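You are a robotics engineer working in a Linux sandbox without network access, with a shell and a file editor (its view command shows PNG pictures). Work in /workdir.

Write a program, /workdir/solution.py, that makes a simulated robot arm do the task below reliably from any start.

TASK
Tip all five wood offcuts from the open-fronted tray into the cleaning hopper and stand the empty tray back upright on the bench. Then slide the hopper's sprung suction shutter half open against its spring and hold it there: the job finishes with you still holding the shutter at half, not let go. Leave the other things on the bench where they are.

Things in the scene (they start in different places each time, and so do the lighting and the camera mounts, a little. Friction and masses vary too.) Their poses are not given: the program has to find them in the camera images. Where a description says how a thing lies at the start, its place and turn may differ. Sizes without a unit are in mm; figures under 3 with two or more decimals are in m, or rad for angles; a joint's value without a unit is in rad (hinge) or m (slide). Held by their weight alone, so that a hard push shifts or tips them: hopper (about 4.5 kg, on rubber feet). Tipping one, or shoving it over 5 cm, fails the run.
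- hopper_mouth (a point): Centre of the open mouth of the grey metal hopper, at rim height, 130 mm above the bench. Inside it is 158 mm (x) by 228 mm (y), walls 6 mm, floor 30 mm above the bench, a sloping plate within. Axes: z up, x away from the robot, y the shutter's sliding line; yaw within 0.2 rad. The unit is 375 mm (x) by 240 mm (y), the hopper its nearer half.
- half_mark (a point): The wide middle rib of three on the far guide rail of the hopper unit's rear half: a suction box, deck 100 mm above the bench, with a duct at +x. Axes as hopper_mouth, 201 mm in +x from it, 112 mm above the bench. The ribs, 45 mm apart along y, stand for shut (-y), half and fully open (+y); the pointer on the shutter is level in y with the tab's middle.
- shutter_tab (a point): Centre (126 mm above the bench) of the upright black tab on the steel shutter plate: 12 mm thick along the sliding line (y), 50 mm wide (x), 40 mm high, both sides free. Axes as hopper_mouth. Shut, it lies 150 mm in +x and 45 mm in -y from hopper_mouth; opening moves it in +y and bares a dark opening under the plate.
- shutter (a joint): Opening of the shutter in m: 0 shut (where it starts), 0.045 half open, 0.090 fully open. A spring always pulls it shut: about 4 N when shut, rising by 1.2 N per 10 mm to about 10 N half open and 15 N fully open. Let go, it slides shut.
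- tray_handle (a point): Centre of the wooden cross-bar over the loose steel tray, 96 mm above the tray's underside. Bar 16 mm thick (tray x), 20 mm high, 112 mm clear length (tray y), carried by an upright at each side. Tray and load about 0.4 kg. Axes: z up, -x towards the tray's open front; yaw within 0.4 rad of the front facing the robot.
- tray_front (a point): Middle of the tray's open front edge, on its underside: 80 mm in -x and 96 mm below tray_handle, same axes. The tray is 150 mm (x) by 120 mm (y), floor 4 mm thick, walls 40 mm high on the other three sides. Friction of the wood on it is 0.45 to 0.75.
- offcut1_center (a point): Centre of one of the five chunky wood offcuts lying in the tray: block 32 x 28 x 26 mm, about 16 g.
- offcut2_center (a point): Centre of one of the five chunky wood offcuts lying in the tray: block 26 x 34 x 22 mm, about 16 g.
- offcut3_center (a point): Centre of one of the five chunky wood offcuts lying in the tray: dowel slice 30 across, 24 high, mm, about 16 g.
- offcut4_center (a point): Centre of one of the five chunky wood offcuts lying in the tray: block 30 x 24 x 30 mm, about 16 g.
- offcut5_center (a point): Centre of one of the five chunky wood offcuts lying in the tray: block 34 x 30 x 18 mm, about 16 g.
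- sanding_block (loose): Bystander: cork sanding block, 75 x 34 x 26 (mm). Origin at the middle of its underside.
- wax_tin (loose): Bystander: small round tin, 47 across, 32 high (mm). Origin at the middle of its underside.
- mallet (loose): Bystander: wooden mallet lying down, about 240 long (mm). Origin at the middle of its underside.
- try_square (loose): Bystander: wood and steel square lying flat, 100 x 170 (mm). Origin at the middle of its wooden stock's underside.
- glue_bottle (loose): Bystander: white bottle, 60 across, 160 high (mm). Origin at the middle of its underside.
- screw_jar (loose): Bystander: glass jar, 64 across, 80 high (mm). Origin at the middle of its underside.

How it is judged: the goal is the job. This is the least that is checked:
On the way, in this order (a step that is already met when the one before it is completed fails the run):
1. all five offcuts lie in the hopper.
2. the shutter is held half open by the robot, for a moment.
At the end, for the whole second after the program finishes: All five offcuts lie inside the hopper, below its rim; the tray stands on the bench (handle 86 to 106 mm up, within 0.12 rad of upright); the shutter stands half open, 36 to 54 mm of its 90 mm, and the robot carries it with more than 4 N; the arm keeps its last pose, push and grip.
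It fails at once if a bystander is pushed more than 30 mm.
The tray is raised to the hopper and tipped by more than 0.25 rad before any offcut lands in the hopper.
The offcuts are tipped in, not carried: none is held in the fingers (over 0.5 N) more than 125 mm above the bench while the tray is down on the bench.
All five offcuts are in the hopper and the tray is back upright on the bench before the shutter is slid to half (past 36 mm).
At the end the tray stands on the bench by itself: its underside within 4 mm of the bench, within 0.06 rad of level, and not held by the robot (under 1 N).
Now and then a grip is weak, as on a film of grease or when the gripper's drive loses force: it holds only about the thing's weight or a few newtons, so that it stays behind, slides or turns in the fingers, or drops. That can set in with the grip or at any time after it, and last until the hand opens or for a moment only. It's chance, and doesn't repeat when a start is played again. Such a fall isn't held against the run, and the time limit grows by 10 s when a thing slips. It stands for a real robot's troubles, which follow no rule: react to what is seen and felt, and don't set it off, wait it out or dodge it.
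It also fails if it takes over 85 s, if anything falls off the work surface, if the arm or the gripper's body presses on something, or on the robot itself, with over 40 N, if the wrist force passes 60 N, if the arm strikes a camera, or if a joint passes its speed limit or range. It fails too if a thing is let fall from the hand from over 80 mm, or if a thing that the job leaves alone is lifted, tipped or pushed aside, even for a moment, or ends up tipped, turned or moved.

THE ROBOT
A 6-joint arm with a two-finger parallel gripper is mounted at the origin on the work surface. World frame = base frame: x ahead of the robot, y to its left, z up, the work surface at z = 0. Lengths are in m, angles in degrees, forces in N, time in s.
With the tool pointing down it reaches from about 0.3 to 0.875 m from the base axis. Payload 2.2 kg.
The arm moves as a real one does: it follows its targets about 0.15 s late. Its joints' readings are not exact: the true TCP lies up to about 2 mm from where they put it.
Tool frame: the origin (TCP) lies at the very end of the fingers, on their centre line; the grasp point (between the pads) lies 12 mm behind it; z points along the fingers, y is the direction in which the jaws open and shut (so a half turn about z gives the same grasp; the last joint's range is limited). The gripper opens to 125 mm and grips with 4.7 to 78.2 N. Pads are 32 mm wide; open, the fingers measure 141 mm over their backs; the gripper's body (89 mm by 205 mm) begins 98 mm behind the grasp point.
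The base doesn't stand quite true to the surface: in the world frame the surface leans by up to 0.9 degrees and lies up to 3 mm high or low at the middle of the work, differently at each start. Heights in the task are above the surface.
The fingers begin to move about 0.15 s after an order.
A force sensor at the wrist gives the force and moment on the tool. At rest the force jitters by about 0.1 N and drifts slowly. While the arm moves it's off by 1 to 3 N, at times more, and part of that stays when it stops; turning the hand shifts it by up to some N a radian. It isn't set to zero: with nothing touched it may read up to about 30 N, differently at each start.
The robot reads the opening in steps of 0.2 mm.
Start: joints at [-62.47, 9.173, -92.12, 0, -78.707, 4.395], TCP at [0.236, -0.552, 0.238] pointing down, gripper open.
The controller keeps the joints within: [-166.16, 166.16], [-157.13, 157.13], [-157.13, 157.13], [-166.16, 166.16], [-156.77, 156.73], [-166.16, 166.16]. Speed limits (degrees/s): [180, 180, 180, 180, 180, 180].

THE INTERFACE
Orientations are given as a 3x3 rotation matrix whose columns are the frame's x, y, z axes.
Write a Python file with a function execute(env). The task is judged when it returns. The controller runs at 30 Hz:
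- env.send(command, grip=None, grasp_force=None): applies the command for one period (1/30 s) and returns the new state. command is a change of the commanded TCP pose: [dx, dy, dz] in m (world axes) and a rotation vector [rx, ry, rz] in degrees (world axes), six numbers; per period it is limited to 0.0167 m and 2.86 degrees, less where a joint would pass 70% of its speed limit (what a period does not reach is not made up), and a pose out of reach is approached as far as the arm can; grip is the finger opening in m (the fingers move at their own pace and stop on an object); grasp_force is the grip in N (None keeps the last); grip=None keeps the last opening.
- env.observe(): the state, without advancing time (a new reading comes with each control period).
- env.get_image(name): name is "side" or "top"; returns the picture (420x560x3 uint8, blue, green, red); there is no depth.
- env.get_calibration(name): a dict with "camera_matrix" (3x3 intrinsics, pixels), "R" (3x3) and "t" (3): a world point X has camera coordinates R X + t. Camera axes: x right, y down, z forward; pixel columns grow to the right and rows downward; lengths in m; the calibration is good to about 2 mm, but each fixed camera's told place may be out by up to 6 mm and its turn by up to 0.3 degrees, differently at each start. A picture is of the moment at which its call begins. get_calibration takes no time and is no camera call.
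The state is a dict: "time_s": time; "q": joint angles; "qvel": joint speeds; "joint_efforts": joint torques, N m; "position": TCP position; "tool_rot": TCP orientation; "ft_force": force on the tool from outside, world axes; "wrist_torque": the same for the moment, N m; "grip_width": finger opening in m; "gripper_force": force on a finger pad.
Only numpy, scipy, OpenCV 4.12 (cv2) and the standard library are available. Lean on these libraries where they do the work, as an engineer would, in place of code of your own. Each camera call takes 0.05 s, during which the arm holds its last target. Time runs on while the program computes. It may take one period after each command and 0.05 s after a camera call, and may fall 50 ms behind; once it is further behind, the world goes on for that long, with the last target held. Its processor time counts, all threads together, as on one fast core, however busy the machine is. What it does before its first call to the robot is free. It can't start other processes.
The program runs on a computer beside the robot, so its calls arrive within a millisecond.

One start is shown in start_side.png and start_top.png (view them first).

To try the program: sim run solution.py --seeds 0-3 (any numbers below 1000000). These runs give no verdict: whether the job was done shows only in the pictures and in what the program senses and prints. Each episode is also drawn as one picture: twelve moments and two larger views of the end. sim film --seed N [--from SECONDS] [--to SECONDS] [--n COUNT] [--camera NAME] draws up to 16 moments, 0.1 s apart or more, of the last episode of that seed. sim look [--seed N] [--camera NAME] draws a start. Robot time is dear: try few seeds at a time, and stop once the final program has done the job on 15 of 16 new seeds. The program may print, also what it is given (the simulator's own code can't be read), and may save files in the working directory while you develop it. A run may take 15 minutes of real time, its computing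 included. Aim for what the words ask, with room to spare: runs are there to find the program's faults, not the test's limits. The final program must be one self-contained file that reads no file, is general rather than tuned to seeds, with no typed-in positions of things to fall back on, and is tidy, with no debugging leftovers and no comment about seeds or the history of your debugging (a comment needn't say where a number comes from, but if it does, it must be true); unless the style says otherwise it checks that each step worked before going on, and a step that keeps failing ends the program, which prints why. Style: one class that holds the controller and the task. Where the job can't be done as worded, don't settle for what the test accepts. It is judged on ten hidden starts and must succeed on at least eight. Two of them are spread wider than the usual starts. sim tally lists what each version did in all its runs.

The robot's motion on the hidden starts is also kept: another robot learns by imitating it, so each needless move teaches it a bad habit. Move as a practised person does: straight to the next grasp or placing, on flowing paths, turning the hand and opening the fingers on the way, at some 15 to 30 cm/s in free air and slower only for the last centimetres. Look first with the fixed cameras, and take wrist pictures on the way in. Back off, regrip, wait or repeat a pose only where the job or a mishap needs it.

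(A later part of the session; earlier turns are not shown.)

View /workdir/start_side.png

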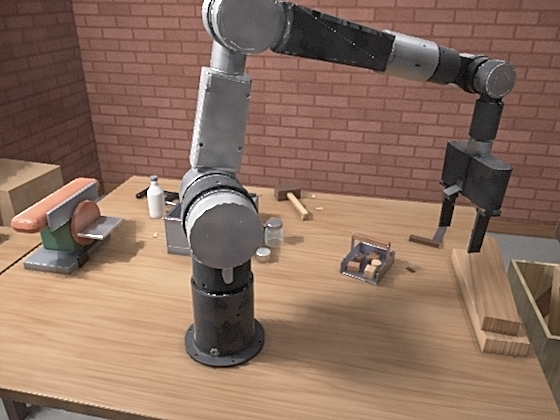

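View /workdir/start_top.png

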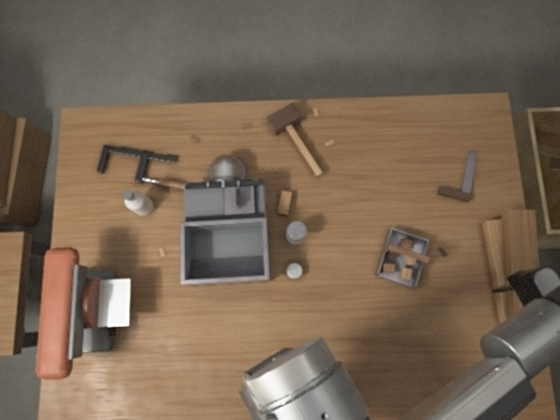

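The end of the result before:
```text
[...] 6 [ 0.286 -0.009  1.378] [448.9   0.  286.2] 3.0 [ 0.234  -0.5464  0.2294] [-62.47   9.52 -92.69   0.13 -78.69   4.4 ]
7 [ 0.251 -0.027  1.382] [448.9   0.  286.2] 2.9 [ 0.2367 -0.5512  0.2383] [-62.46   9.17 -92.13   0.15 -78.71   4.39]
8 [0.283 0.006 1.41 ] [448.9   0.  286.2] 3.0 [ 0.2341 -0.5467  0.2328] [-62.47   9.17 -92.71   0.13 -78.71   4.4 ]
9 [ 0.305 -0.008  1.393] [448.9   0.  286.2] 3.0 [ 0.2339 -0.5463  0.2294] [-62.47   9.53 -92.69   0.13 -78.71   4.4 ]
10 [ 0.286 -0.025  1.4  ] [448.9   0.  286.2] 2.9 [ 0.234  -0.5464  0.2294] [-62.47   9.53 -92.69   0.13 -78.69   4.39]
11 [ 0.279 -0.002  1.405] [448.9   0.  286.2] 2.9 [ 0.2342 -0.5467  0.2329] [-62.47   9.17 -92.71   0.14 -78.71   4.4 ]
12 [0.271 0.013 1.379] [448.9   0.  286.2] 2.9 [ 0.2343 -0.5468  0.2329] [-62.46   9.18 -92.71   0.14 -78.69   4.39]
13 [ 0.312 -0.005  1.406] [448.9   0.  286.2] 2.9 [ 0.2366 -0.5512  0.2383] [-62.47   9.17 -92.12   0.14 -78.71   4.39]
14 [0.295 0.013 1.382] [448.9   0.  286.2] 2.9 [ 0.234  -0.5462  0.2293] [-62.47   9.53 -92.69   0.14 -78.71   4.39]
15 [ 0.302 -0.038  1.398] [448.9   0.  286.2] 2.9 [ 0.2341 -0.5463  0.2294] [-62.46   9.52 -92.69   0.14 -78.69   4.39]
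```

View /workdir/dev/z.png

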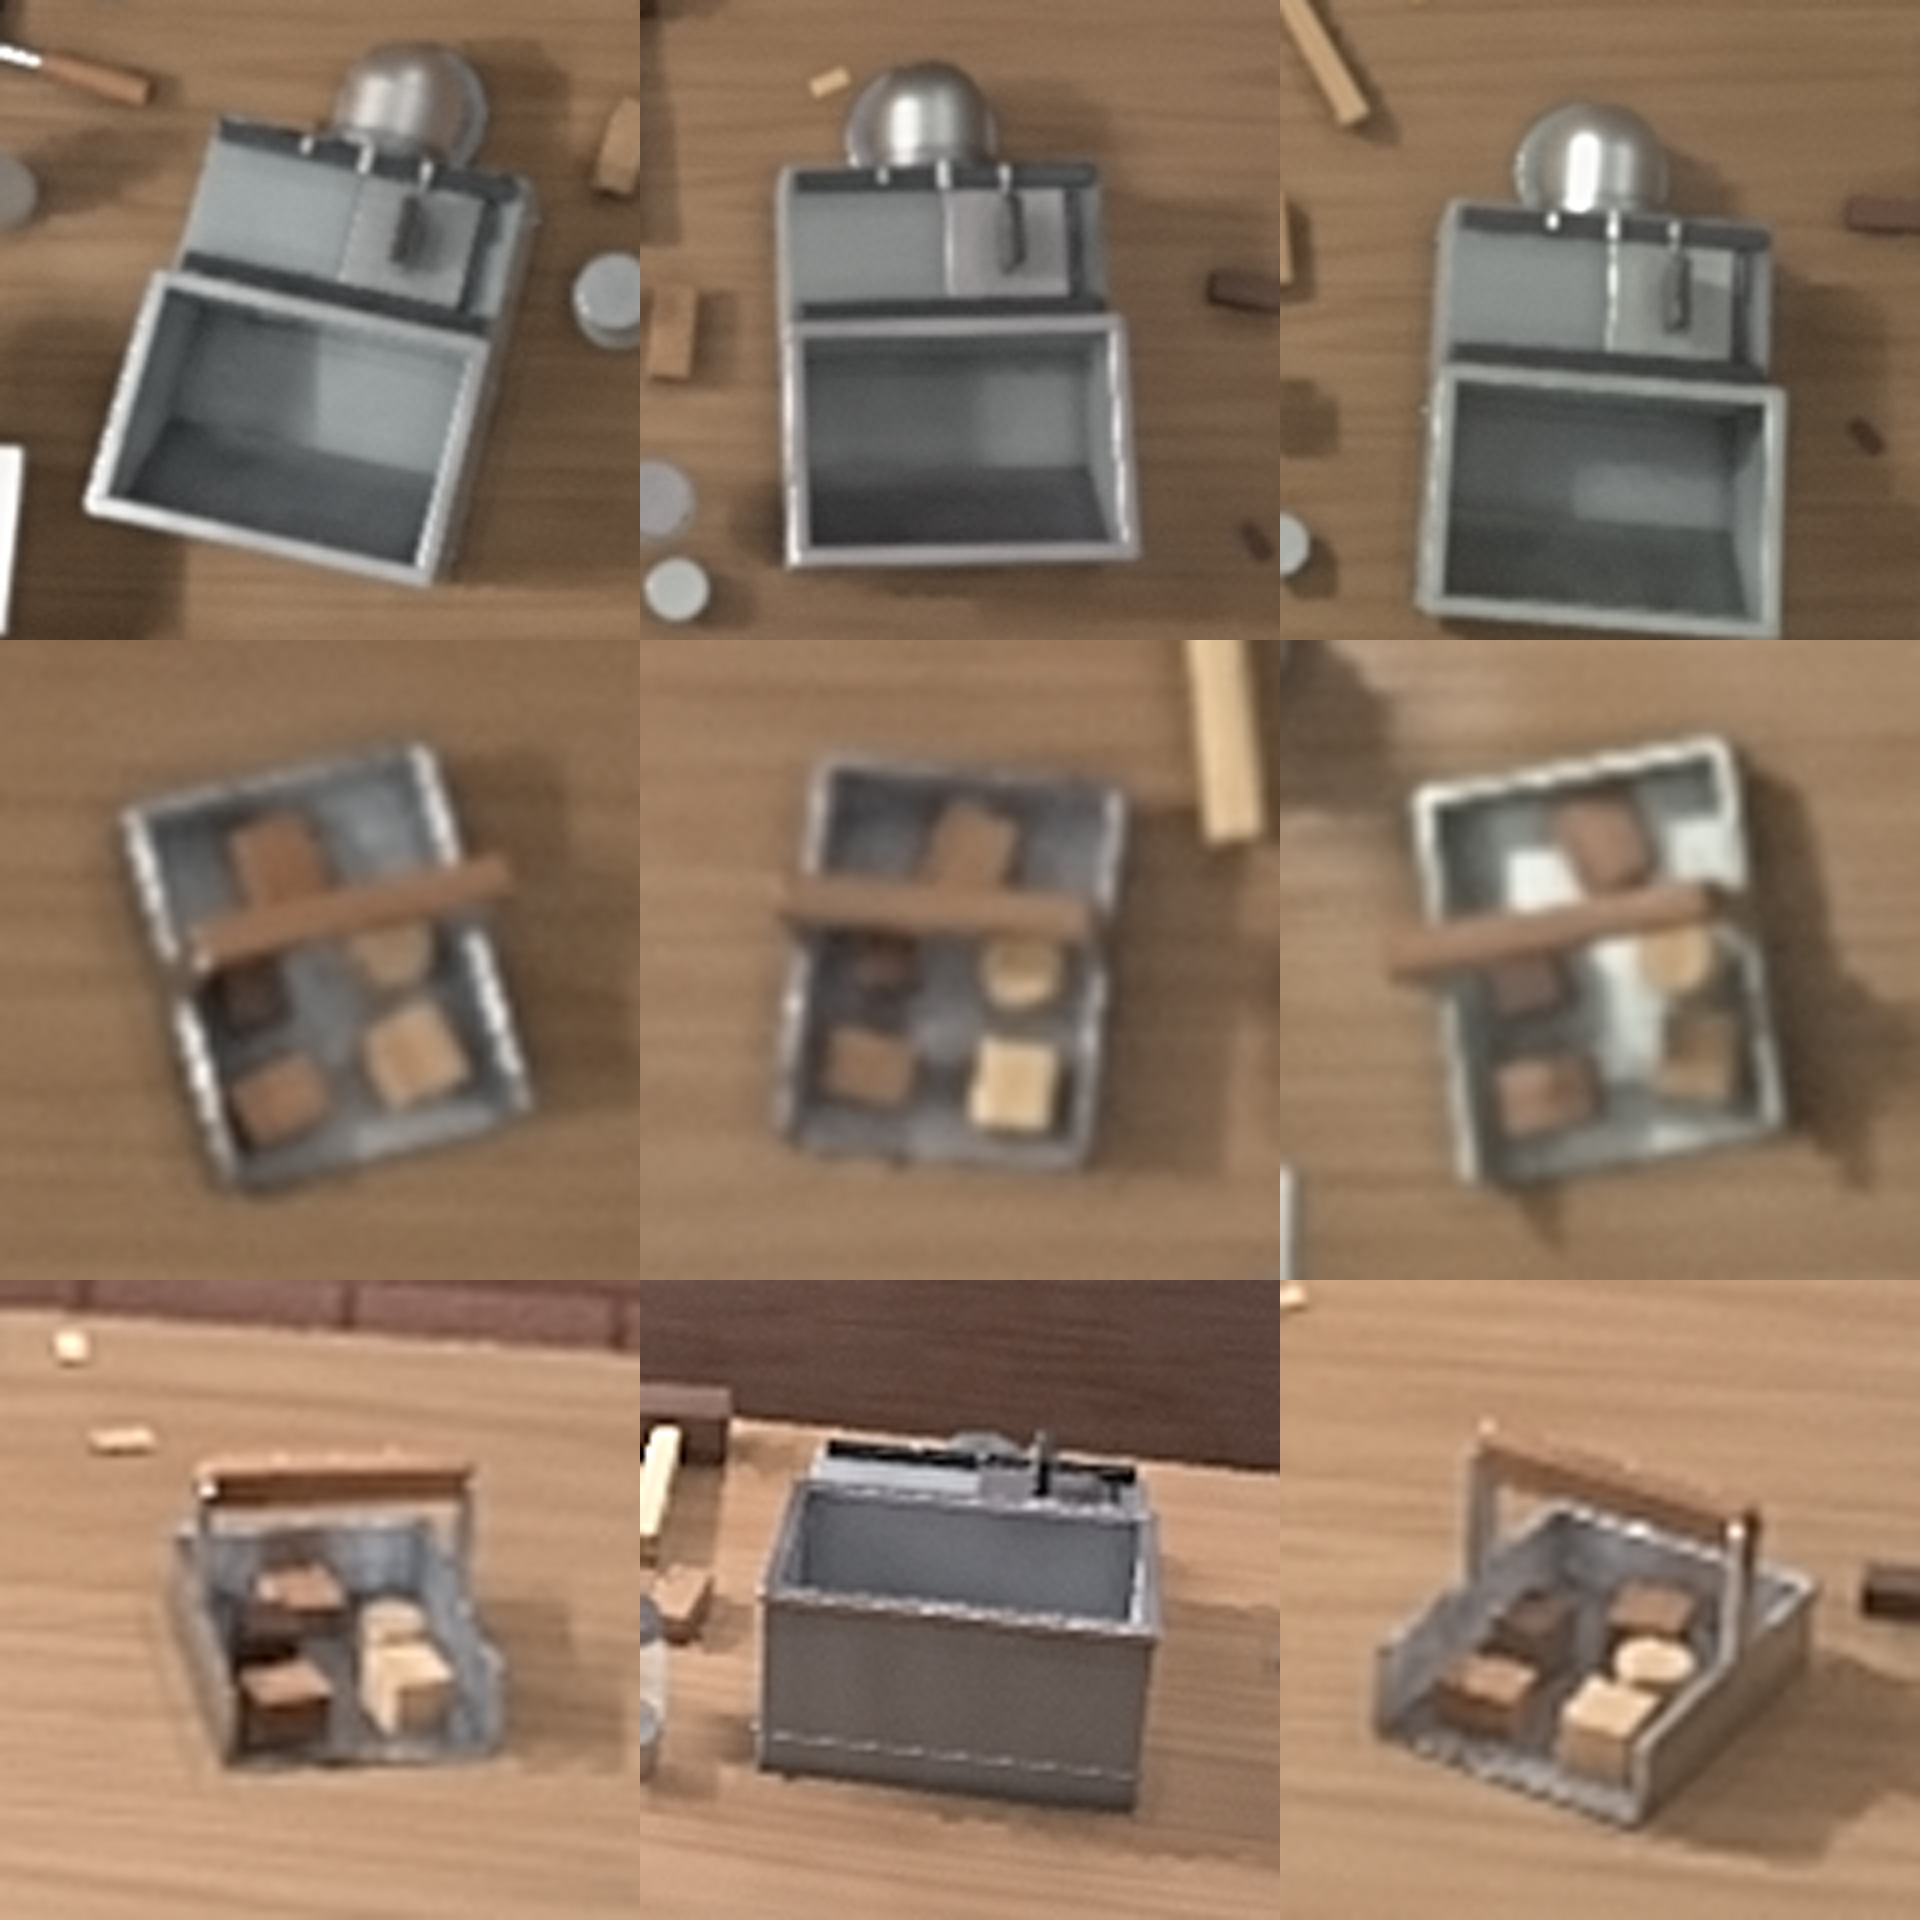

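```bash
cd /workdir; cat > dev/feat.py <<'E'
import pickle,cv2,numpy as np
def L(k): return pickle.load(open(f'dev/s{k}.pkl','rb'))
out=[]
for k in range(16):
    im=np.mean(L(k)['top'][:2],0).astype(np.float32)
    im=cv2.GaussianBlur(im,(0,0),0.7)
    w=(im[...,2]-im[...,0])/(im[...,2]+im[...,0]+10)
    print(k,np.percentile(w[150:300,130:450],[2,5,50]).round(3))
    out.append(np.clip(w[90:320,110:460]*500+60,0,255).astype(np.uint8))
cv2.imwrite('dev/z.png',cv2.resize(np.vstack([np.hstack(out[i*4:i*4+4]) for i in range(4)]),None,fx=1.4,fy=1.4))
E
python3 dev/feat.py
```

View /workdir/dev/z.png

```text
0 [-0.023 -0.018  0.242]
1 [-0.01  -0.006  0.252]
2 [-0.022 -0.018  0.232]
3 [-0.005 -0.003  0.218]
4 [-0.024 -0.019  0.212]
5 [-0.014 -0.01   0.218]
6 [-0.004  0.001  0.239]
7 [-0.013 -0.011  0.231]
8 [-0.01  -0.002  0.255]
9 [-0.022 -0.017  0.217]
10 [-0.007 -0.004  0.217]
11 [-0.016 -0.012  0.258]
12 [-0.009 -0.006  0.232]
13 [-0.008 -0.004  0.223]
14 [-0.008 -0.005  0.236]
15 [-0.009 -0.003  0.231]
```

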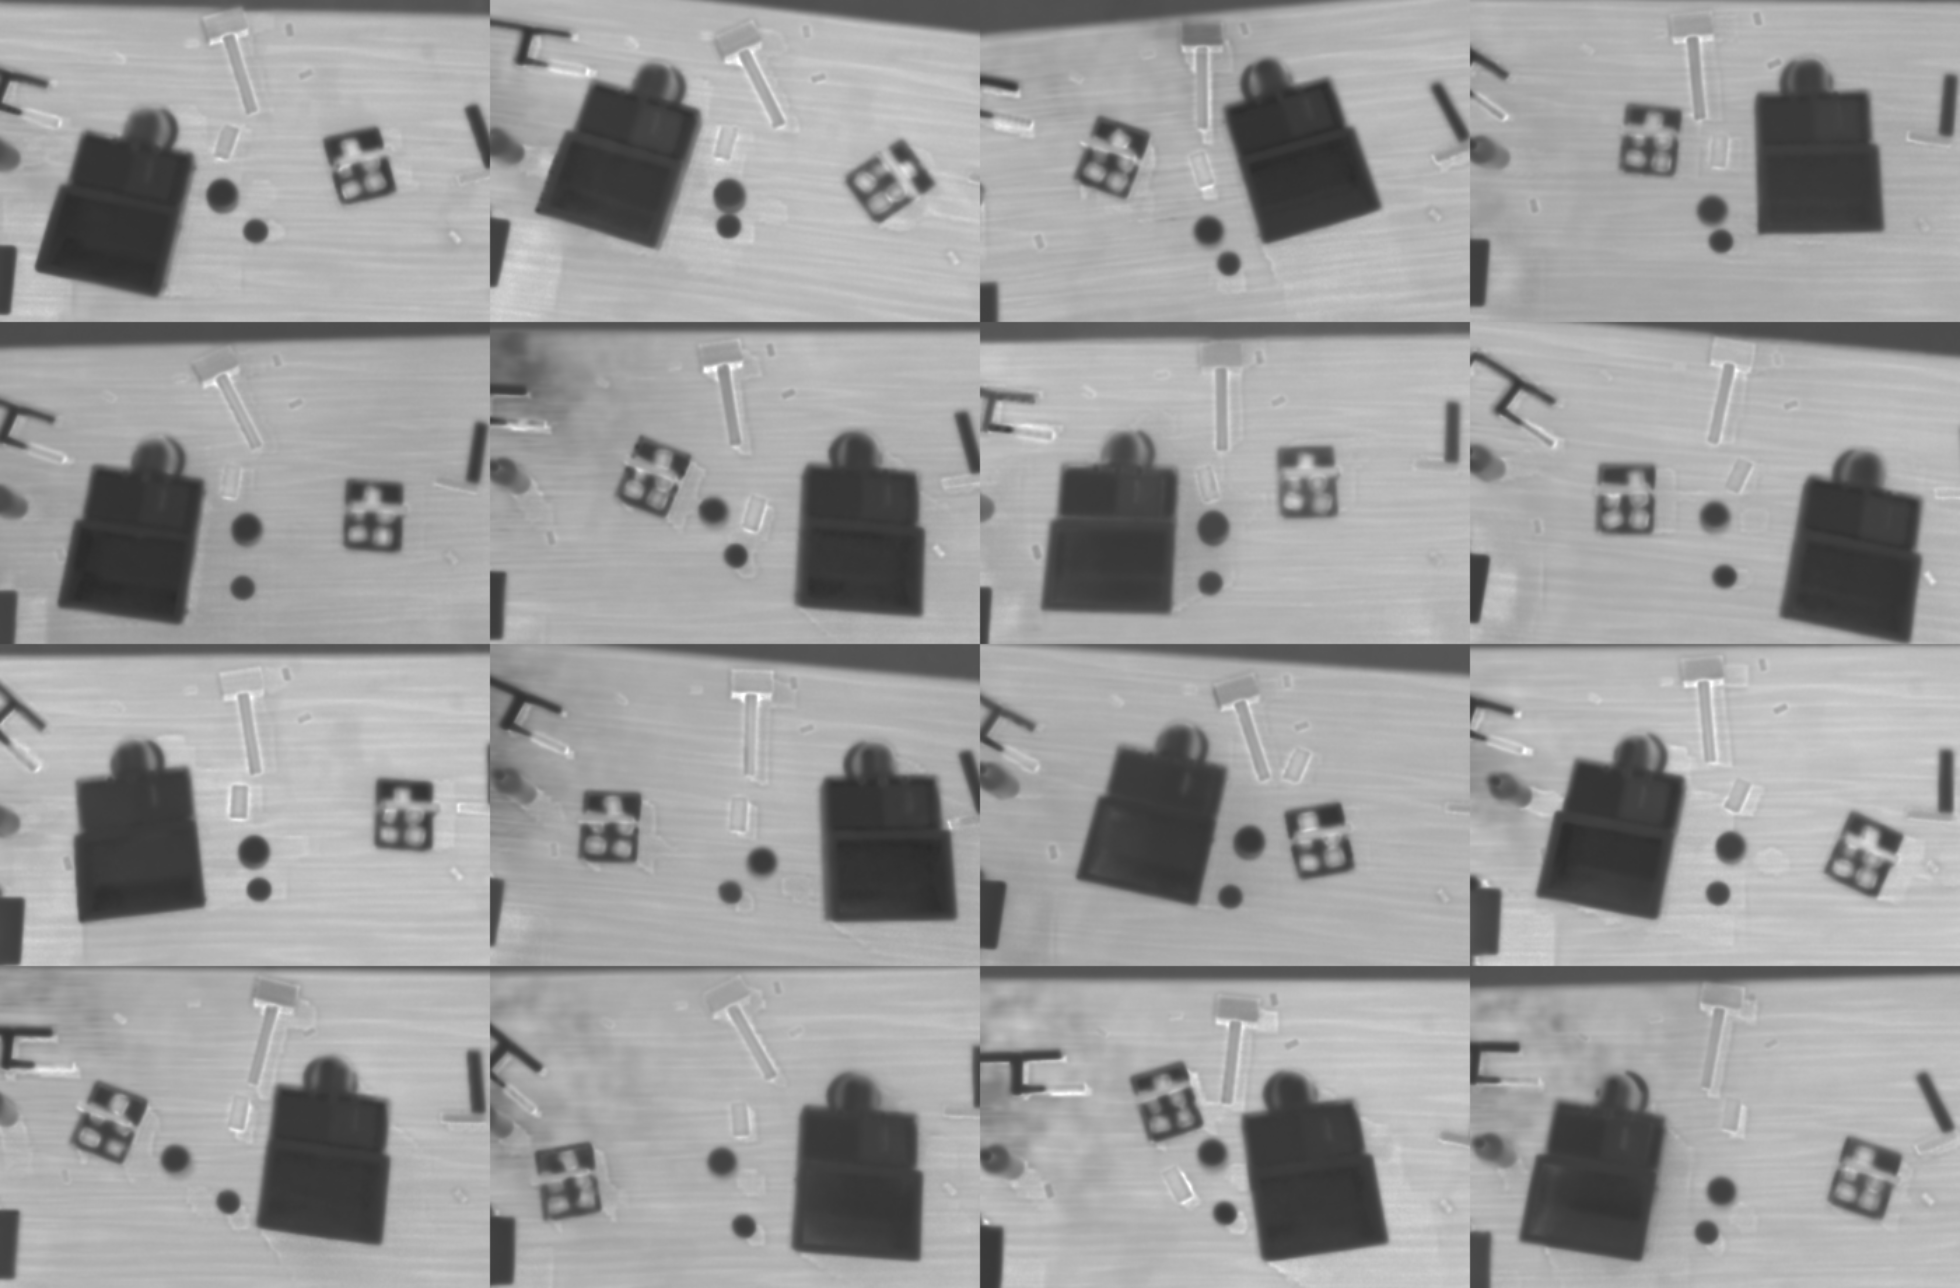

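```bash
cd /workdir; cat > dev/vis.py <<'E'
import cv2, numpy as np
from scipy.optimize import minimize
from scipy.ndimage import map_coordinates
def rot_z(a):
    c,s=np.cos(a),np.sin(a); return np.array([[c,-s,0],[s,c,0],[0,0,1.]])
def place(pose,pts):
    return np.asarray(pts)@rot_z(pose[2]).T+[pose[0],pose[1],0]
class View:
    def __init__(s,img,cal):
        s.P=cal['camera_matrix']@np.c_[cal['R'],cal['t']]; s.eye=-cal['R'].T@cal['t']
        im=cv2.GaussianBlur(img.astype(np.float32),(0,0),0.7); s.img=img
        warm=(im[...,2]-im[...,0])/(im[...,2]+im[...,0]+10)
        wood=np.median(s.plan(warm,0.))
        s.steel=np.clip((0.85-warm/wood)/0.7,0,1).astype(np.float32)
        s.light=np.log(im.mean(2)+10)
    def project(s,p):
        h=p@s.P[:,:3].T+s.P[:,3]; return h[...,:2]/h[...,2:]
    def sample(s,im,p):
        uv=s.project(p); return map_coordinates(im,[uv[...,1],uv[...,0]],order=1,mode='nearest')
    X0,Y0,CELL,NX,NY=0.15,-0.65,0.005,170,260
    def plan(s,im,z):
        H=s.P@np.array([[0,s.CELL,s.X0],[s.CELL,0,s.Y0],[0,0,z],[0,0,1]])
        return cv2.warpPerspective(im,H,(s.NY,s.NX),flags=cv2.INTER_LINEAR|cv2.WARP_INVERSE_MAP,borderMode=cv2.BORDER_REPLICATE)
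    def search(s,plan,boxes,yaws,half):
        g=np.arange(-half,half+1)*s.CELL; X,Y=np.meshgrid(g,g,indexing='ij'); best=(-9,None)
        for a in yaws:
            x,y=X*np.cos(a)+Y*np.sin(a),Y*np.cos(a)-X*np.sin(a)
            T=np.zeros(X.shape,np.float32)
            for x0,x1,hy,v in boxes: T[(x>x0)&(x<x1)&(abs(y)<hy)]=v
            T[T>0]/=T[T>0].sum(); T[T<0]/=-T[T<0].sum()
            _,v,_,(j,i)=cv2.minMaxLoc(cv2.filter2D(plan,-1,T))
            if v>best[0]: best=(v,np.array([s.X0+i*s.CELL,s.Y0+j*s.CELL,a]))
        return best
    def refine(s,pose,edges):
        def contrast(p,gap):
            return np.mean(np.concatenate([s.sample(im,place(p,pts-gap*n))-s.sample(im,place(p,pts+gap*n)) for im,pts,n in edges]))
        for gap in (0.006,0.003):
            r=minimize(lambda p:-contrast(p,gap),pose,method='Nelder-Mead',options=dict(xatol=3e-4,fatol=1e-3,initial_simplex=pose+np.vstack([np.zeros(3),np.diag([gap,gap,8*gap])])))
            pose=r.x
        return pose,-r.fun
def lines(im,segs):
    P=[];N=[]
    for a,b,n in segs:
        a,b=np.array(a),np.array(b);k=max(2,int(np.linalg.norm(b-a)/0.005))
        P.append(np.linspace(a,b,k));N.append(np.tile([*n,0],(k,1)))
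    return im,np.vstack(P),np.vstack(N)
def hopper(v):
    sc,p=v.search(v.plan(v.steel,0.11),[(-0.12,0.21,0.16,-1),(-0.085,0.21,0.12,1)],np.arange(-0.6,0.61,0.06),54)
    z=.13
    e=[lines(v.light,[((-.079,-.105,z),(-.079,.105,z),(1,0)),((.079,-.105,z),(.079,.105,z),(-1,0)),((-.07,-.114,z),(.07,-.114,z),(0,1)),((-.07,.114,z),(.07,.114,z),(0,-1))])]
    p2,c=v.refine(p,e)
    return p2,sc,c,p
def tray(v,hp):
    plan=v.plan(v.steel,0.02)
    sc,p=v.search(plan,[(-0.10,0.09,0.08,-1),(-0.08,0.07,0.06,1),(-0.068,0.05,0.048,0)],np.arange(-0.9,0.91,0.1),26)
    eye=(v.eye-[p[0],p[1],0])@rot_z(p[2])
    zl=0 if eye[1]>.06 else .04; zr=0 if eye[1]<-.06 else .04; zb=0 if eye[0]>.07 else .04
    e=[lines(v.steel,[((-.08,-.055,.002),(-.08,.055,.002),(-1,0)),((.07,-.055,zb),(.07,.055,zb),(1,0)),((-.075,.06,zl),(.065,.06,zl),(0,1)),((-.075,-.06,zr),(.065,-.06,zr),(0,-1))])]
    p2,c=v.refine(p,e)
    return p2,sc,c,p
if __name__=='__main__':
    import pickle,time
    T=[];H=[];T2=[]
    for k in range(16):
        d=pickle.load(open(f'dev/s{k}.pkl','rb')); t=time.time()
        v=View(d['top'][0],d['top_cal']); h=hopper(v); tr=tray(v,h[0])
        print(k,h[0].round(3),(h[0]-h[3]).round(3),round(h[1],2),round(h[2],2),'|',tr[0].round(3),(tr[0]-tr[3]).round(3),round(tr[1],2),round(tr[2],2),round(time.time()-t,2))
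        im=np.mean(d['top'],0).astype(np.float32)
        def rect(p,z,xr,yr):
            X,Y=np.meshgrid(np.arange(xr[1],xr[0],-.0005),np.arange(yr,-yr,-.0005),indexing='ij')
            uv=v.project(place(p,np.stack([X,Y,X*0+z],-1))).astype(np.float32)
            return cv2.remap(im,uv[...,0],uv[...,1],cv2.INTER_CUBIC)
        H.append(rect(h[0],.11,(-.12,.32),.16)); T.append(rect(tr[0],.1,(-.11,.11),.11))
    cv2.imwrite('dev/z.png',np.hstack([np.mean(H,0),np.vstack([np.mean(T,0),T[1]])]))
    for t in T: cv2.rectangle(t,(220-120,220-16),(220+120,220+16),(0,255,0),1)
    cv2.imwrite('dev/z2.png',np.vstack([np.hstack(T[i*4:i*4+4]) for i in range(4)]))
E
python3 dev/vis.py
```

View /workdir/dev/z.png

View /workdir/dev/z2.png

```text
0 [ 0.387  0.267 -0.205] [ 0.012 -0.003  0.035] 0.83 0.31 | [ 0.575 -0.258  0.257] [0.    0.002 0.057] 0.62 0.53 0.2
1 [ 0.462  0.268 -0.17 ] [0.007 0.003 0.01 ] 0.82 0.33 | [ 0.57  -0.319 -0.857] [-0.     0.001  0.043] 0.54 0.43 0.19
2 [ 0.491 -0.18   0.178] [ 0.006 -0.005 -0.002] 0.9 0.18 | [ 0.62   0.231 -0.43 ] [-0.     0.001 -0.03 ] 0.64 0.46 0.19
3 [ 0.478 -0.223  0.03 ] [ 0.008  0.002 -0.03 ] 0.88 0.28 | [ 0.603  0.136 -0.081] [-0.002  0.001  0.019] 0.58 0.42 0.19
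4 [ 0.4    0.232 -0.178] [0.01  0.002 0.002] 0.87 0.25 | [ 0.516 -0.297 -0.099] [ 0.001 -0.002  0.001] 0.61 0.48 0.18
5 [ 0.371 -0.273 -0.088] [ 0.006 -0.003 -0.028] 0.88 0.2 | [ 0.591  0.17  -0.386] [ 0.001 -0.     0.014] 0.58 0.47 0.19
6 [ 0.406  0.216 -0.049] [0.011 0.001 0.011] 0.86 0.23 | [ 0.598 -0.195  0.018] [-0.002 -0.    -0.082] 0.48 0.38 0.19
7 [ 0.377 -0.276 -0.111] [ 0.007  0.004 -0.051] 0.87 0.21 | [0.532 0.21  0.086] [ 0.002 -0.    -0.014] 0.58 0.42 0.21
8 [0.419 0.22  0.106] [0.009 0.    0.046] 0.87 0.3 | [ 0.555 -0.36  -0.082] [-0.    -0.     0.018] 0.62 0.49 0.23
9 [ 0.457 -0.32   0.113] [ 0.007 -0.005 -0.007] 0.82 0.23 | [0.522 0.282 0.053] [-0.003  0.002 -0.047] 0.56 0.5 0.19
10 [ 0.454  0.178 -0.146] [ 0.009 -0.002  0.034] 0.87 0.25 | [ 0.518 -0.186  0.262] [-0.002 -0.001 -0.038] 0.62 0.5 0.19
11 [ 0.405  0.243 -0.18 ] [ 0.005  0.008 -0.   ] 0.87 0.24 | [ 0.441 -0.313 -0.45 ] [0.001 0.002 0.05 ] 0.62 0.51 0.2
12 [ 0.41  -0.149 -0.13 ] [ 0.005 -0.004 -0.01 ] 0.91 0.23 | [ 0.574  0.311 -0.342] [-0.001  0.001 -0.042] 0.59 0.45 0.19
13 [ 0.374 -0.234 -0.098] [ 0.009  0.001 -0.038] 0.87 0.23 | [0.46  0.383 0.168] [-0.    -0.002 -0.032] 0.56 0.46 0.21
14 [ 0.406 -0.17   0.149] [ 0.006 -0.    -0.031] 0.89 0.23 | [0.653 0.151 0.313] [0.003 0.001 0.013] 0.63 0.44 0.21
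15 [ 0.409  0.255 -0.177] [ 0.009 -0.     0.003] 0.84 0.33 | [ 0.471 -0.329 -0.363] [0.001 0.001 0.037] 0.59 0.5 0.19
[ WARN:0@5.069] global loadsave.cpp:1063 imwrite_ Unsupported depth image for selected encoder is fallbacked to CV_8U.
```

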